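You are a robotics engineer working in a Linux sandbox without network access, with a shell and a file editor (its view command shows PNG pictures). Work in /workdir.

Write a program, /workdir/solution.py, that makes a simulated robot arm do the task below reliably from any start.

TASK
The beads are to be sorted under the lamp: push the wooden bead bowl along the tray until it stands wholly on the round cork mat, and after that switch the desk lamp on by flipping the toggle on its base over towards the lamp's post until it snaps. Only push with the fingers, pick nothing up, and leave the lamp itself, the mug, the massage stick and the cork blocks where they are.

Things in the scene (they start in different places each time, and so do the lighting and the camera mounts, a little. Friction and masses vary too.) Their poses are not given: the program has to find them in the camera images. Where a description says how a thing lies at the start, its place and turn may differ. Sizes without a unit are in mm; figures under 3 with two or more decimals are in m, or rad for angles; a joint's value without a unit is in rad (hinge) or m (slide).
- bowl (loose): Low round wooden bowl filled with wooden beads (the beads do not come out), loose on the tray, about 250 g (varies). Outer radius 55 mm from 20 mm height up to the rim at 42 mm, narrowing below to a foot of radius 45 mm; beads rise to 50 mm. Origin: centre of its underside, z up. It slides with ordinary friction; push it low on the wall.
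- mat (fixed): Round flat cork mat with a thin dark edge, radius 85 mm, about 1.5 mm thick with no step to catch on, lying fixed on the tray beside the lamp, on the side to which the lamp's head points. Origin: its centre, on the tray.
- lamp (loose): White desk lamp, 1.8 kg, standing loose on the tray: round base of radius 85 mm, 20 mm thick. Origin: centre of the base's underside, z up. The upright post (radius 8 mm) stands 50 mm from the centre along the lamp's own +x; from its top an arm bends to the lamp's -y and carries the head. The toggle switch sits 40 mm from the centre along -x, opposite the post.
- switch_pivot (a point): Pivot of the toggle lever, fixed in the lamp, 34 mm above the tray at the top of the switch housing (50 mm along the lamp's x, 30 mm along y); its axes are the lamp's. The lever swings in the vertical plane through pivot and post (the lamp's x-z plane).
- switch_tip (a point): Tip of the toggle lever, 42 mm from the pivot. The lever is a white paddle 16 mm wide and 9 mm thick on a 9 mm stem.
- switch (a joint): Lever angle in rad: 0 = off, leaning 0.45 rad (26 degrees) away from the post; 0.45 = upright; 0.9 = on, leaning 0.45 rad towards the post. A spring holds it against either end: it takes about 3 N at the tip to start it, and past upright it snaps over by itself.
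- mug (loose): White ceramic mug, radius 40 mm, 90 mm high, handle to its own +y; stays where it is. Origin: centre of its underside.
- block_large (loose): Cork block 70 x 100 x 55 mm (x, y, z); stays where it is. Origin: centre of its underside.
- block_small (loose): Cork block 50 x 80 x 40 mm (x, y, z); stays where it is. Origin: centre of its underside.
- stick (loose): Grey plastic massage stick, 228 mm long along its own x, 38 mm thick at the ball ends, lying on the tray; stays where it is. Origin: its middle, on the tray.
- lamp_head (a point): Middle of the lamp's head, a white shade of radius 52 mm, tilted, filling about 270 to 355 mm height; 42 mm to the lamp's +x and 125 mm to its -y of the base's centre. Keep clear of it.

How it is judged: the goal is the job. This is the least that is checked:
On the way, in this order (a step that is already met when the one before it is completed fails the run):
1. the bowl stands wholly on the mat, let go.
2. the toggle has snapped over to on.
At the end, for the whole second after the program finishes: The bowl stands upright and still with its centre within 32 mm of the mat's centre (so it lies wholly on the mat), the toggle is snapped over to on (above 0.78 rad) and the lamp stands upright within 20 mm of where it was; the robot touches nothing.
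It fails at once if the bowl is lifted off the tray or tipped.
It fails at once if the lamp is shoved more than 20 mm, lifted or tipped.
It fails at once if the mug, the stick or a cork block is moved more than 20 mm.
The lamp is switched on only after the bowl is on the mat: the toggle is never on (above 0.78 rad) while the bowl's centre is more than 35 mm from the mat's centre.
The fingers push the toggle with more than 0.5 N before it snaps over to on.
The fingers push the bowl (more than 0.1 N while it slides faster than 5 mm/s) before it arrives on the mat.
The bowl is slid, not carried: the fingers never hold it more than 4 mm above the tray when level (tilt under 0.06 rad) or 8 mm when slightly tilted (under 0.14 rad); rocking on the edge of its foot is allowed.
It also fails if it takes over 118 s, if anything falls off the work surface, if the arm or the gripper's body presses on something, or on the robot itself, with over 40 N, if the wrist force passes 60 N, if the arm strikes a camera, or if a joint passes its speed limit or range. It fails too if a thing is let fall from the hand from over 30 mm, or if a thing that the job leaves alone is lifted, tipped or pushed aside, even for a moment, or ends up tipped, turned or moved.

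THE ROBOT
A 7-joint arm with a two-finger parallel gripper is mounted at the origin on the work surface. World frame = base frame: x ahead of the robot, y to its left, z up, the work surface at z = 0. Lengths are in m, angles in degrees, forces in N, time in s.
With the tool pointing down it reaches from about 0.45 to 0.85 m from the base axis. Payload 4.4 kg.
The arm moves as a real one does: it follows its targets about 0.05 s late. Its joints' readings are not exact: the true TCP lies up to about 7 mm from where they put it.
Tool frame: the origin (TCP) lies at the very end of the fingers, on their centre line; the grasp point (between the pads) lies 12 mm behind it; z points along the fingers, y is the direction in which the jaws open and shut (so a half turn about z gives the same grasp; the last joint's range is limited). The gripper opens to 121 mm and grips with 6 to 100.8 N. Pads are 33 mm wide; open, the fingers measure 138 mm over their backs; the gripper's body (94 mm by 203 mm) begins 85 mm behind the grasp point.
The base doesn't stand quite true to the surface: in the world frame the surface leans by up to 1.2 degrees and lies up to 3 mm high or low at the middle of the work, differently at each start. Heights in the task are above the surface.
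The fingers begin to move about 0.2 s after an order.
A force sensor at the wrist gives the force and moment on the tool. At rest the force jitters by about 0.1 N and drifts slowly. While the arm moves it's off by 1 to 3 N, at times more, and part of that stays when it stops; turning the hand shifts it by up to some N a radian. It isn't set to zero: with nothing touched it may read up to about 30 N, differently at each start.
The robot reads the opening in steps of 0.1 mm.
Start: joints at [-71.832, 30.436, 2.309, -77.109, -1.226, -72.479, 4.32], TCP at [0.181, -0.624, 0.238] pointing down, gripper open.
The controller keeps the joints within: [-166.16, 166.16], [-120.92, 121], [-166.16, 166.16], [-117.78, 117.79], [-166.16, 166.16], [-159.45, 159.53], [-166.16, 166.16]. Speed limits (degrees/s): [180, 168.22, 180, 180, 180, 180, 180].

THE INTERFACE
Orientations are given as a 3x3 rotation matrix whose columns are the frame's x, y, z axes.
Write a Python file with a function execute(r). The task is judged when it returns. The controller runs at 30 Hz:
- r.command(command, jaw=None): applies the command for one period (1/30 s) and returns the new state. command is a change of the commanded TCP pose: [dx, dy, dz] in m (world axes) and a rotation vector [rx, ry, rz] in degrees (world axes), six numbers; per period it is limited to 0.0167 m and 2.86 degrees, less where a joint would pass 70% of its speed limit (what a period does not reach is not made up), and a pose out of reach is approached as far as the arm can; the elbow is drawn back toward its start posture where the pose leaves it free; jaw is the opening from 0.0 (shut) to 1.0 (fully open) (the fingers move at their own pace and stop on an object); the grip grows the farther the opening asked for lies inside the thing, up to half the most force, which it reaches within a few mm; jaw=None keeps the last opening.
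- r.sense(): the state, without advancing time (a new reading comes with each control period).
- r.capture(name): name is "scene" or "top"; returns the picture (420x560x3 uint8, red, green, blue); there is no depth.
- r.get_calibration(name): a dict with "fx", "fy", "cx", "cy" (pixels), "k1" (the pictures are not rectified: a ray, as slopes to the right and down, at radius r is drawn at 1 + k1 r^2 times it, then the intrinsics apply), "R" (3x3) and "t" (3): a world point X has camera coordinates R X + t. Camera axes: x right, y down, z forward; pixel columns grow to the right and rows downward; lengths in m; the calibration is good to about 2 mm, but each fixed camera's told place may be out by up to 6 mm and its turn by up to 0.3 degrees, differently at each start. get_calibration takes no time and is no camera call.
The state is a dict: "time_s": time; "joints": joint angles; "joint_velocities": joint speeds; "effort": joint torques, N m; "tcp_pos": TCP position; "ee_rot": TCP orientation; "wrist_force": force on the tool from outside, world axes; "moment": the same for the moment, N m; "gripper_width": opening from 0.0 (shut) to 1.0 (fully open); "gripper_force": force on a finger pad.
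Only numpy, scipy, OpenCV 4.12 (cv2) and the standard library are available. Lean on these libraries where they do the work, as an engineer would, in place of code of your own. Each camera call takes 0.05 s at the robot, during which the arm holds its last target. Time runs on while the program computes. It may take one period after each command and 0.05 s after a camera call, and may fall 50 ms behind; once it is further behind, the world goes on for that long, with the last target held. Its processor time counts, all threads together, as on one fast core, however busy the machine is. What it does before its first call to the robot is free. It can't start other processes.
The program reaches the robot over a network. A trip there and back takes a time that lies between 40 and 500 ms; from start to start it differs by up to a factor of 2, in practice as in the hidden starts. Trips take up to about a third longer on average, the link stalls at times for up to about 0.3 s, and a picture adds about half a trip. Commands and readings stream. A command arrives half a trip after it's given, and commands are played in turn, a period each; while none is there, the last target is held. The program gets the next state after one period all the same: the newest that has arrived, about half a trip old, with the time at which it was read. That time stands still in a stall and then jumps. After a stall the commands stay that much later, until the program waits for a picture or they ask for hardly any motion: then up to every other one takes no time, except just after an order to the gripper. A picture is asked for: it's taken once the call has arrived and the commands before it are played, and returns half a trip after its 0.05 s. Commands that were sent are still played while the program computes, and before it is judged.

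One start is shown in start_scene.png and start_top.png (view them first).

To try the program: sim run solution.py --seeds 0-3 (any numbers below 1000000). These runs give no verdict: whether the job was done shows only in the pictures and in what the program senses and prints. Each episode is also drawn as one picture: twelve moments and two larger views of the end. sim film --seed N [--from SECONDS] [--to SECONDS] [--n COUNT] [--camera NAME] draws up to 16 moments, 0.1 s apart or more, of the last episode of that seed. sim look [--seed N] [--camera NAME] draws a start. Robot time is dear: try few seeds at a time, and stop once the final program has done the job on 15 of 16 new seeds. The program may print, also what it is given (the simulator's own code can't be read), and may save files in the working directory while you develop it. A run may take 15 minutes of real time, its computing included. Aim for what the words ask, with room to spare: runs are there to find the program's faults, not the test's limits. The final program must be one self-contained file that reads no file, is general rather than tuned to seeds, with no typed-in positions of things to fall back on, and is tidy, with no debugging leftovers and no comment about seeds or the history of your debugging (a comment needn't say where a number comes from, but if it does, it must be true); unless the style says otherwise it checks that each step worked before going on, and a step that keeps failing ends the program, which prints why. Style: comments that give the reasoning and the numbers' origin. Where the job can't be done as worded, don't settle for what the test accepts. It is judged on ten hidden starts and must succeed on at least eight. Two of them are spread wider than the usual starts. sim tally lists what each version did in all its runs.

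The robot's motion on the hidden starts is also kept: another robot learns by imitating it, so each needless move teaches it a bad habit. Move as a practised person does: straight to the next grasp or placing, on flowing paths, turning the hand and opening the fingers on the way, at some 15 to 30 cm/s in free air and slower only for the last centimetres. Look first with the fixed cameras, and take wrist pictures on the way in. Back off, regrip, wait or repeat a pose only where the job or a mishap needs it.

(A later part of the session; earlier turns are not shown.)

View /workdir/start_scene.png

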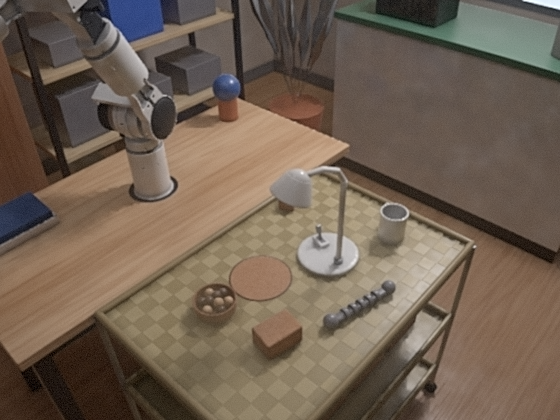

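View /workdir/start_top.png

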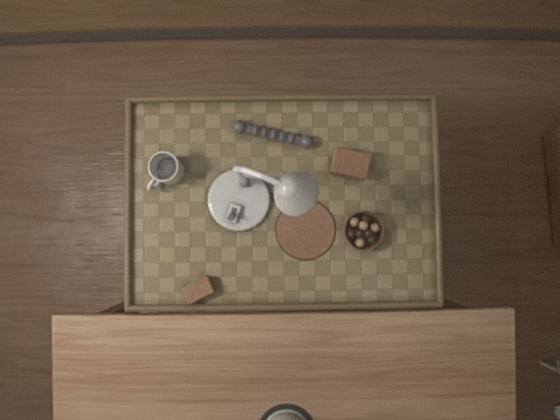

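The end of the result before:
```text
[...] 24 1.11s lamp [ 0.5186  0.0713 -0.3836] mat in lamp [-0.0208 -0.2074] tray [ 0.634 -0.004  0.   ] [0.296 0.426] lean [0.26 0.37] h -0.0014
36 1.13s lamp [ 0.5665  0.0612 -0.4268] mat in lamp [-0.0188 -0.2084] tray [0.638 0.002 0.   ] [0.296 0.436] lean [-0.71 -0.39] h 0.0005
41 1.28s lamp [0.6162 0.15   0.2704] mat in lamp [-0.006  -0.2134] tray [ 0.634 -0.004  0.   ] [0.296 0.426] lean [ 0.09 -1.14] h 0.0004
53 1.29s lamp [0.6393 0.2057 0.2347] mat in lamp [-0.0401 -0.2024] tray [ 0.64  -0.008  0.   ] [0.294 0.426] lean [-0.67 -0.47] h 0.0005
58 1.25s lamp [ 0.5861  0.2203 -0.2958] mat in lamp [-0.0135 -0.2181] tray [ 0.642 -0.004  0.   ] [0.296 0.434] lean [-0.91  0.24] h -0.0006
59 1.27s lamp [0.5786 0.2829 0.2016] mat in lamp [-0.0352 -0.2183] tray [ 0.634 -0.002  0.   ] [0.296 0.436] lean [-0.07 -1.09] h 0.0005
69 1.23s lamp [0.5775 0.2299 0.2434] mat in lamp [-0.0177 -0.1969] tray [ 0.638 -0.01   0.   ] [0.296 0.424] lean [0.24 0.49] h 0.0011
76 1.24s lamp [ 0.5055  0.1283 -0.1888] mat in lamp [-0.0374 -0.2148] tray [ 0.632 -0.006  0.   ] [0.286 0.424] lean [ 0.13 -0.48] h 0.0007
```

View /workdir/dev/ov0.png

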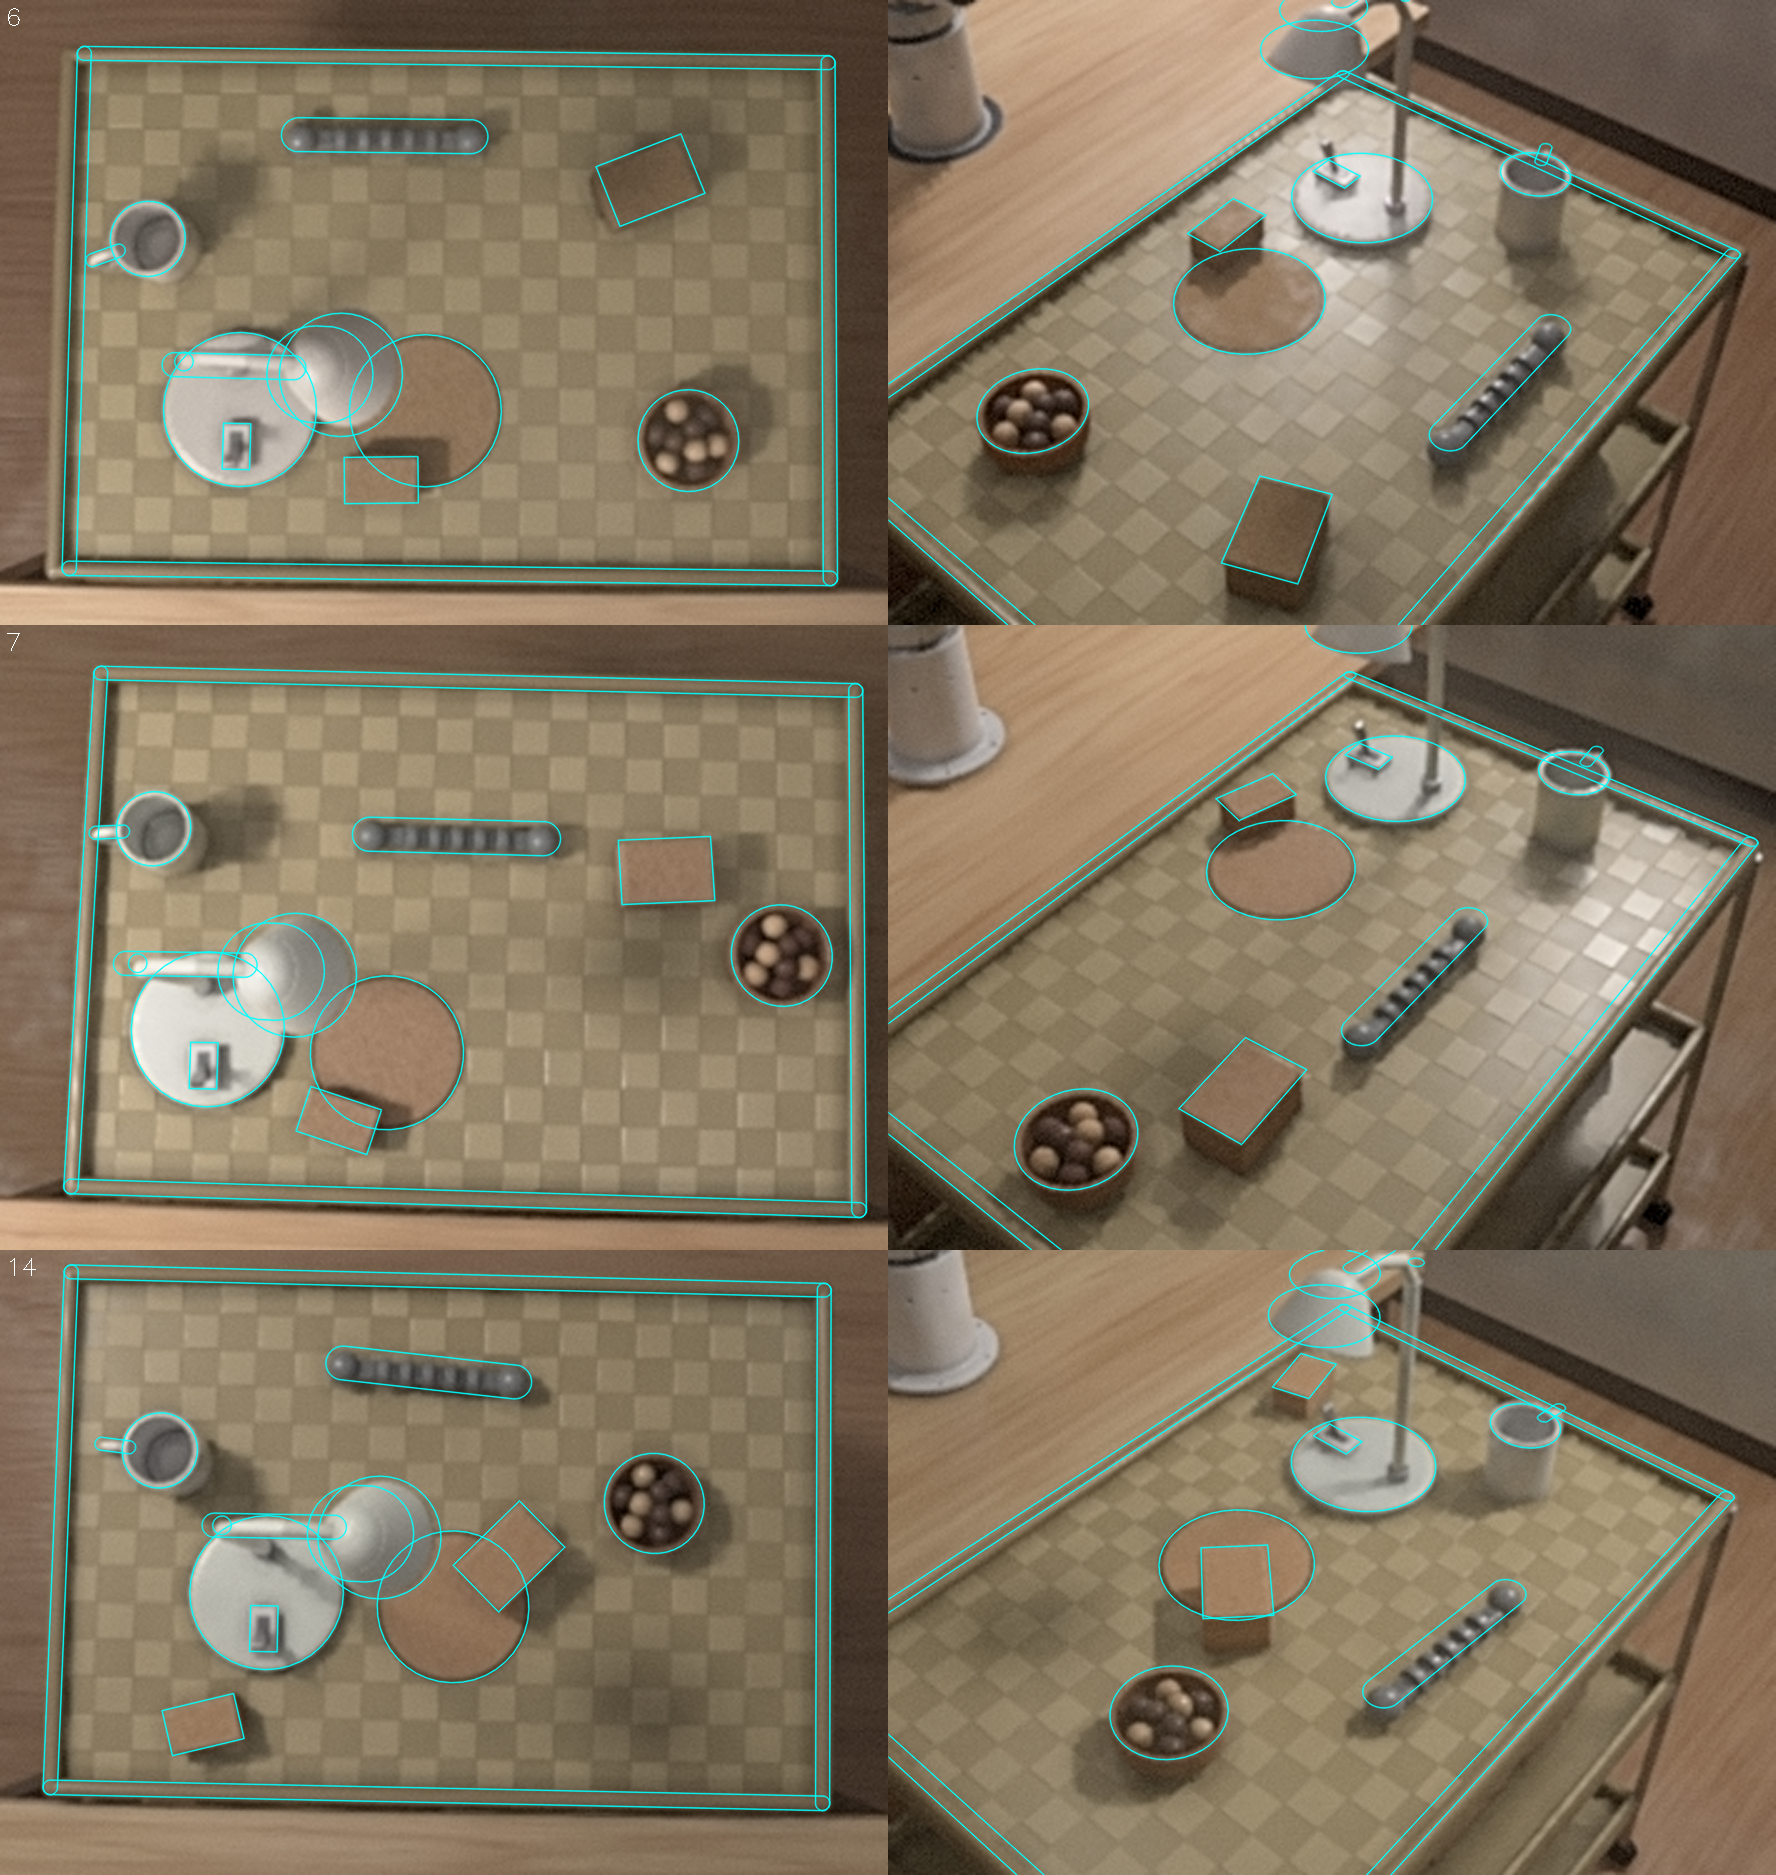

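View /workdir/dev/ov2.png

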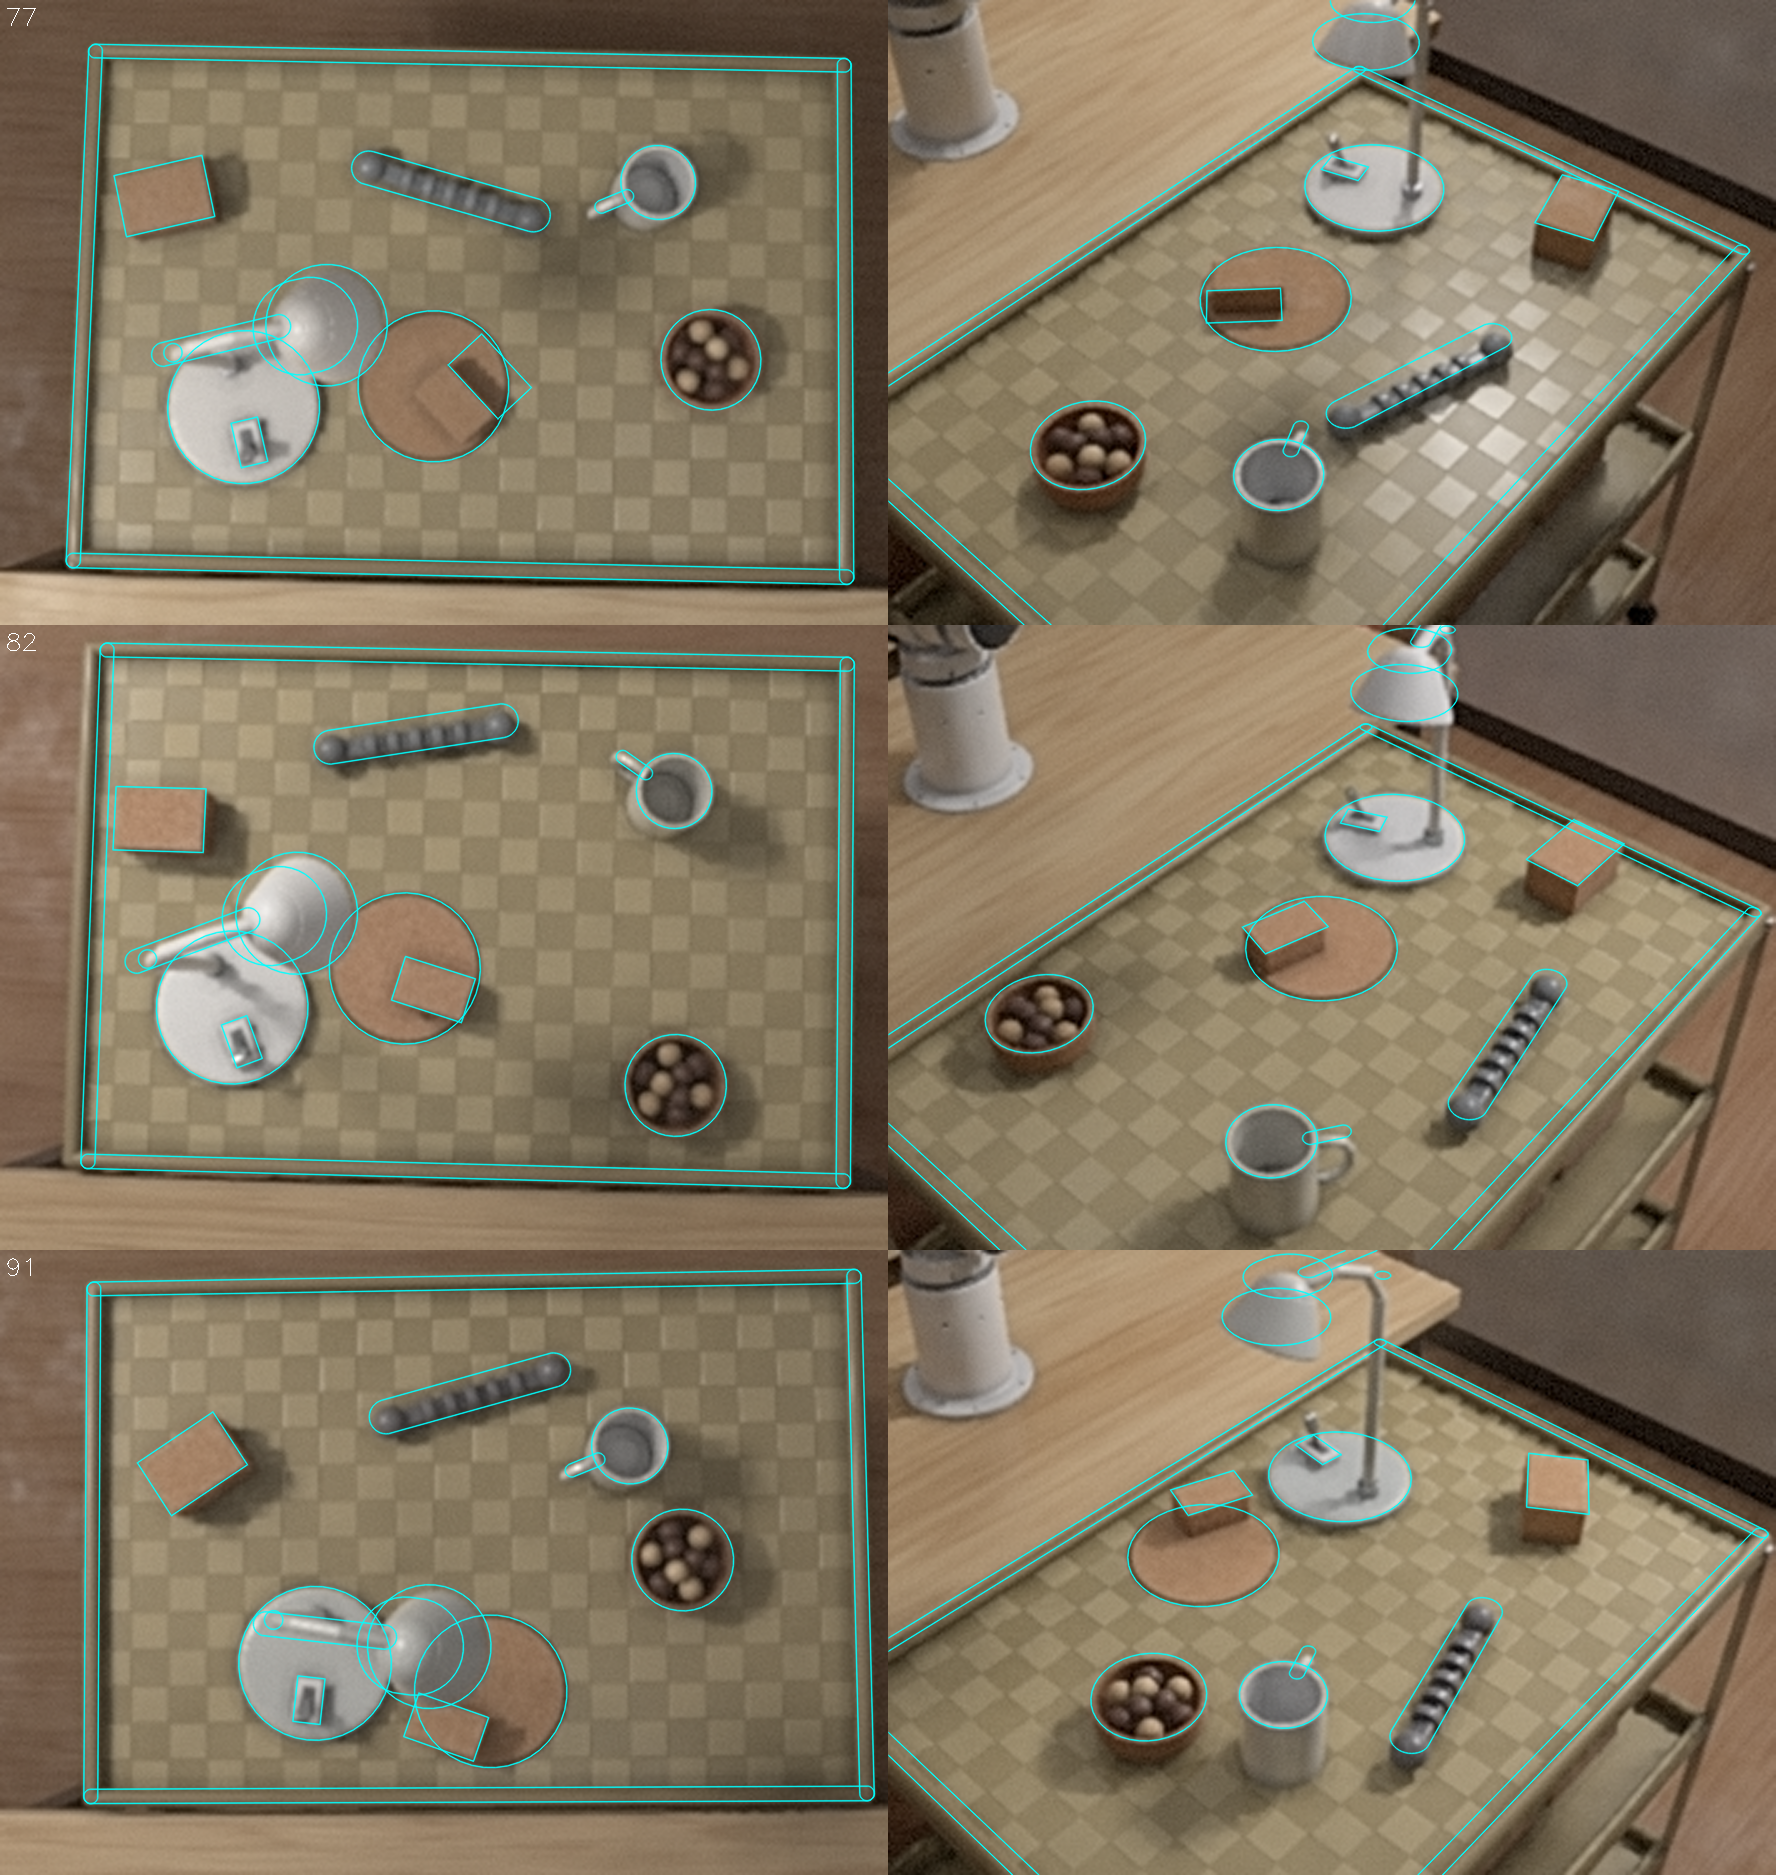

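```bash
cd /workdir; python3 - <<'E'
s=open('dev/p1.py').read()
def rep(a,b):
    global s
    assert a in s,a
    s=s.replace(a,b)
rep("np.maximum(colour @ RED, colour","np.maximum(colour @ RED - 0.02, colour")
rep('''        step = lookup(view.colour, inside) - lookup(view.colour, outside)
        edge = np.clip(np.linalg.norm(step * (2, 2, 1), axis=2) / 0.25, 0, 1)
        clear = lookup(view.clear_of(known, solid[6]), outside) > 0.9
        score += np.where(clear, edge, 0.3).mean(axis=1)
''','''        face = lookup(view.colour, inside)
        step = face - lookup(view.colour, outside)
        edge = np.clip(np.linalg.norm(step * (2, 2, 1), axis=2) / 0.25, 0, 1)
        # The top face is evenly lit, the same in both pictures; side faces are darker.
        if view is views[0]:
            light = np.median(face[..., 2], axis=1, keepdims=True)
        edge -= np.clip((np.abs(face[..., 2] - light) - 0.15) / 0.25, 0, 1)
        clear = lookup(view.clear_of(known, solid[6]), outside) > 0.9
        score += np.where(clear, edge, 0.3).mean(axis=1)
''')
rep('''    poses["lamp"] = best_match("lamp", both("white", 0.020), on_tray, SOLIDS["lamp"][0])''','''    poses["lamp"] = best_match("lamp", top.evidence(top.white, 0.020), on_tray, SOLIDS["lamp"][0])''')
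rep("names, (4, 3, 2), np","names, (5, 3, 2), np")
rep('''        known = scene.prisms(without=["tray"]) if "lamp" in poses else ()''','''        known = scene.prisms(without=["tray"])''')
open('dev/p1.py','w').write(s)
E
export OPENBLAS_NUM_THREADS=1; python3 dev/tp.py p1 71 77 37 29 46 81 59 76 58 0 1 2 3 6 7 10 14 17 19 24 36 39 41 53 69 82 91
```

View /workdir/dev/ov0.png

View /workdir/dev/ov1.png

```text
71 1.40s lamp [0.5052 0.2606 0.0118] mat in lamp [-0.0315 -0.2206] tray [0.64 0.   0.  ] [0.298 0.434] lean [ 0.8  -0.92] h -0.0003
77 1.20s lamp [0.5246 0.2459 0.2617] mat in lamp [-0.0271 -0.2103] tray [0.64  0.002 0.   ] [0.298 0.436] lean [-0.49 -0.58] h -0.0011
37 1.25s lamp [0.4782 0.2507 0.1832] mat in lamp [-0.0178 -0.2101] tray [0.644 0.004 0.   ] [0.298 0.438] lean [-0.36 -1.33] h -0.0006
29 1.10s lamp [ 0.5446  0.0384 -0.0864] mat in lamp [-0.0335 -0.2235] tray [ 0.642 -0.002  0.   ] [0.296 0.436] lean [-0.17 -1.09] h -0.0008
46 1.11s lamp [0.5318 0.1072 0.0264] mat in lamp [ 0.0018 -0.2193] tray [ 0.642 -0.002  0.   ] [0.296 0.436] lean [ 0.01 -0.71] h 0.0002
81 1.13s lamp [ 0.5058  0.0676 -0.3066] mat in lamp [-0.0273 -0.2096] tray [ 0.634 -0.002  0.   ] [0.296 0.436] lean [ 0.88 -0.88] h -0.0005
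59 1.13s lamp [0.5786 0.2828 0.1969] mat in lamp [-0.0341 -0.2184] tray [ 0.636 -0.002  0.   ] [0.298 0.436] lean [-0.09 -1.1 ] h 0.0006
76 1.32s lamp [ 0.5054  0.1283 -0.1893] mat in lamp [-0.0373 -0.2147] tray [0.642 0.004 0.   ] [0.296 0.434] lean [ 0.16 -0.49] h 0.0007
58 1.21s lamp [ 0.586   0.2199 -0.2897] mat in lamp [-0.0148 -0.2179] tray [ 0.642 -0.006  0.   ] [0.296 0.436] lean [-0.91  0.32] h -0.0006
0 1.24s lamp [0.566  0.2112 0.2488] mat in lamp [-0.0063 -0.1963] tray [0.64  0.002 0.   ] [0.298 0.436] lean [-0.29  0.45] h 0.0013
1 1.18s lamp [0.6007 0.1471 0.4493] mat in lamp [-0.0383 -0.2086] tray [0.638 0.004 0.   ] [0.296 0.434] lean [-0.82  0.15] h -0.0014
2 1.15s lamp [0.566  0.1465 0.1064] mat in lamp [-0.0139 -0.201 ] tray [0.642 0.002 0.   ] [0.296 0.436] lean [0.19 0.61] h 0.001
3 1.18s lamp [0.4851 0.1905 0.3443] mat in lamp [-0.0395 -0.2088] tray [ 0.64  -0.002  0.   ] [0.298 0.436] lean [ 0.76 -0.01] h -0.0006
6 1.26s lamp [ 0.5284  0.2242 -0.0138] mat in lamp [ 0.0036 -0.2049] tray [ 0.638 -0.002  0.   ] [0.3   0.436] lean [-0.   -0.06] h 0.0
7 1.22s lamp [0.5264 0.2833 0.0081] mat in lamp [-0.0215 -0.1966] tray [ 0.64  -0.002  0.   ] [0.298 0.436] lean [0.27 0.73] h 0.0011
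10 1.20s lamp [ 0.6946  0.1815 -0.2345] mat in lamp [-0.0186 -0.2187] tray [0.642 0.002 0.   ] [0.296 0.436] lean [-0.86  0.65] h 0.0
14 1.10s lamp [0.5702 0.1978 0.0052] mat in lamp [-0.0118 -0.2067] tray [0.638 0.002 0.   ] [0.296 0.436] lean [ 0.21 -0.46] h 0.001
17 1.09s lamp [ 0.6025  0.0595 -0.05  ] mat in lamp [-0.0319 -0.2122] tray [0.636 0.006 0.   ] [0.298 0.436] lean [0.19 0.55] h -0.0011
19 1.16s lamp [0.5504 0.2806 0.17  ] mat in lamp [-0.0231 -0.2004] tray [0.64  0.002 0.   ] [0.298 0.436] lean [0.46 0.41] h -0.0
24 1.13s lamp [ 0.5189  0.0708 -0.3869] mat in lamp [-0.02   -0.2073] tray [0.636 0.006 0.   ] [0.298 0.436] lean [0.27 0.33] h -0.0012
36 1.18s lamp [ 0.5665  0.0613 -0.4271] mat in lamp [-0.0188 -0.2086] tray [0.64 0.   0.  ] [0.298 0.438] lean [-0.7  -0.38] h 0.0005
39 1.32s lamp [0.511  0.2466 0.2054] mat in lamp [-0.0141 -0.1988] tray [0.642 0.    0.   ] [0.296 0.434] lean [0.39 0.48] h 0.0001
41 1.27s lamp [0.6161 0.1501 0.2677] mat in lamp [-0.0056 -0.2135] tray [0.636 0.006 0.   ] [0.298 0.436] lean [ 0.08 -1.16] h 0.0006
53 1.28s lamp [0.6395 0.2054 0.2343] mat in lamp [-0.04   -0.2024] tray [0.64 0.   0.  ] [0.298 0.434] lean [-0.72 -0.55] h 0.0006
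69 1.25s lamp [0.5776 0.2301 0.2475] mat in lamp [-0.0187 -0.1971] tray [ 0.636 -0.004  0.   ] [0.298 0.434] lean [0.26 0.48] h 0.0009
82 1.30s lamp [0.5214 0.2499 0.3827] mat in lamp [-0.0263 -0.1944] tray [ 0.634 -0.002  0.   ] [0.296 0.436] lean [-0.34  0.63] h -0.0002
91 1.25s lamp [ 0.4972  0.1783 -0.1163] mat in lamp [-0.0105 -0.1966] tray [0.636 0.002 0.   ] [0.298 0.436] lean [-0.03 -0.86] h -0.0
```

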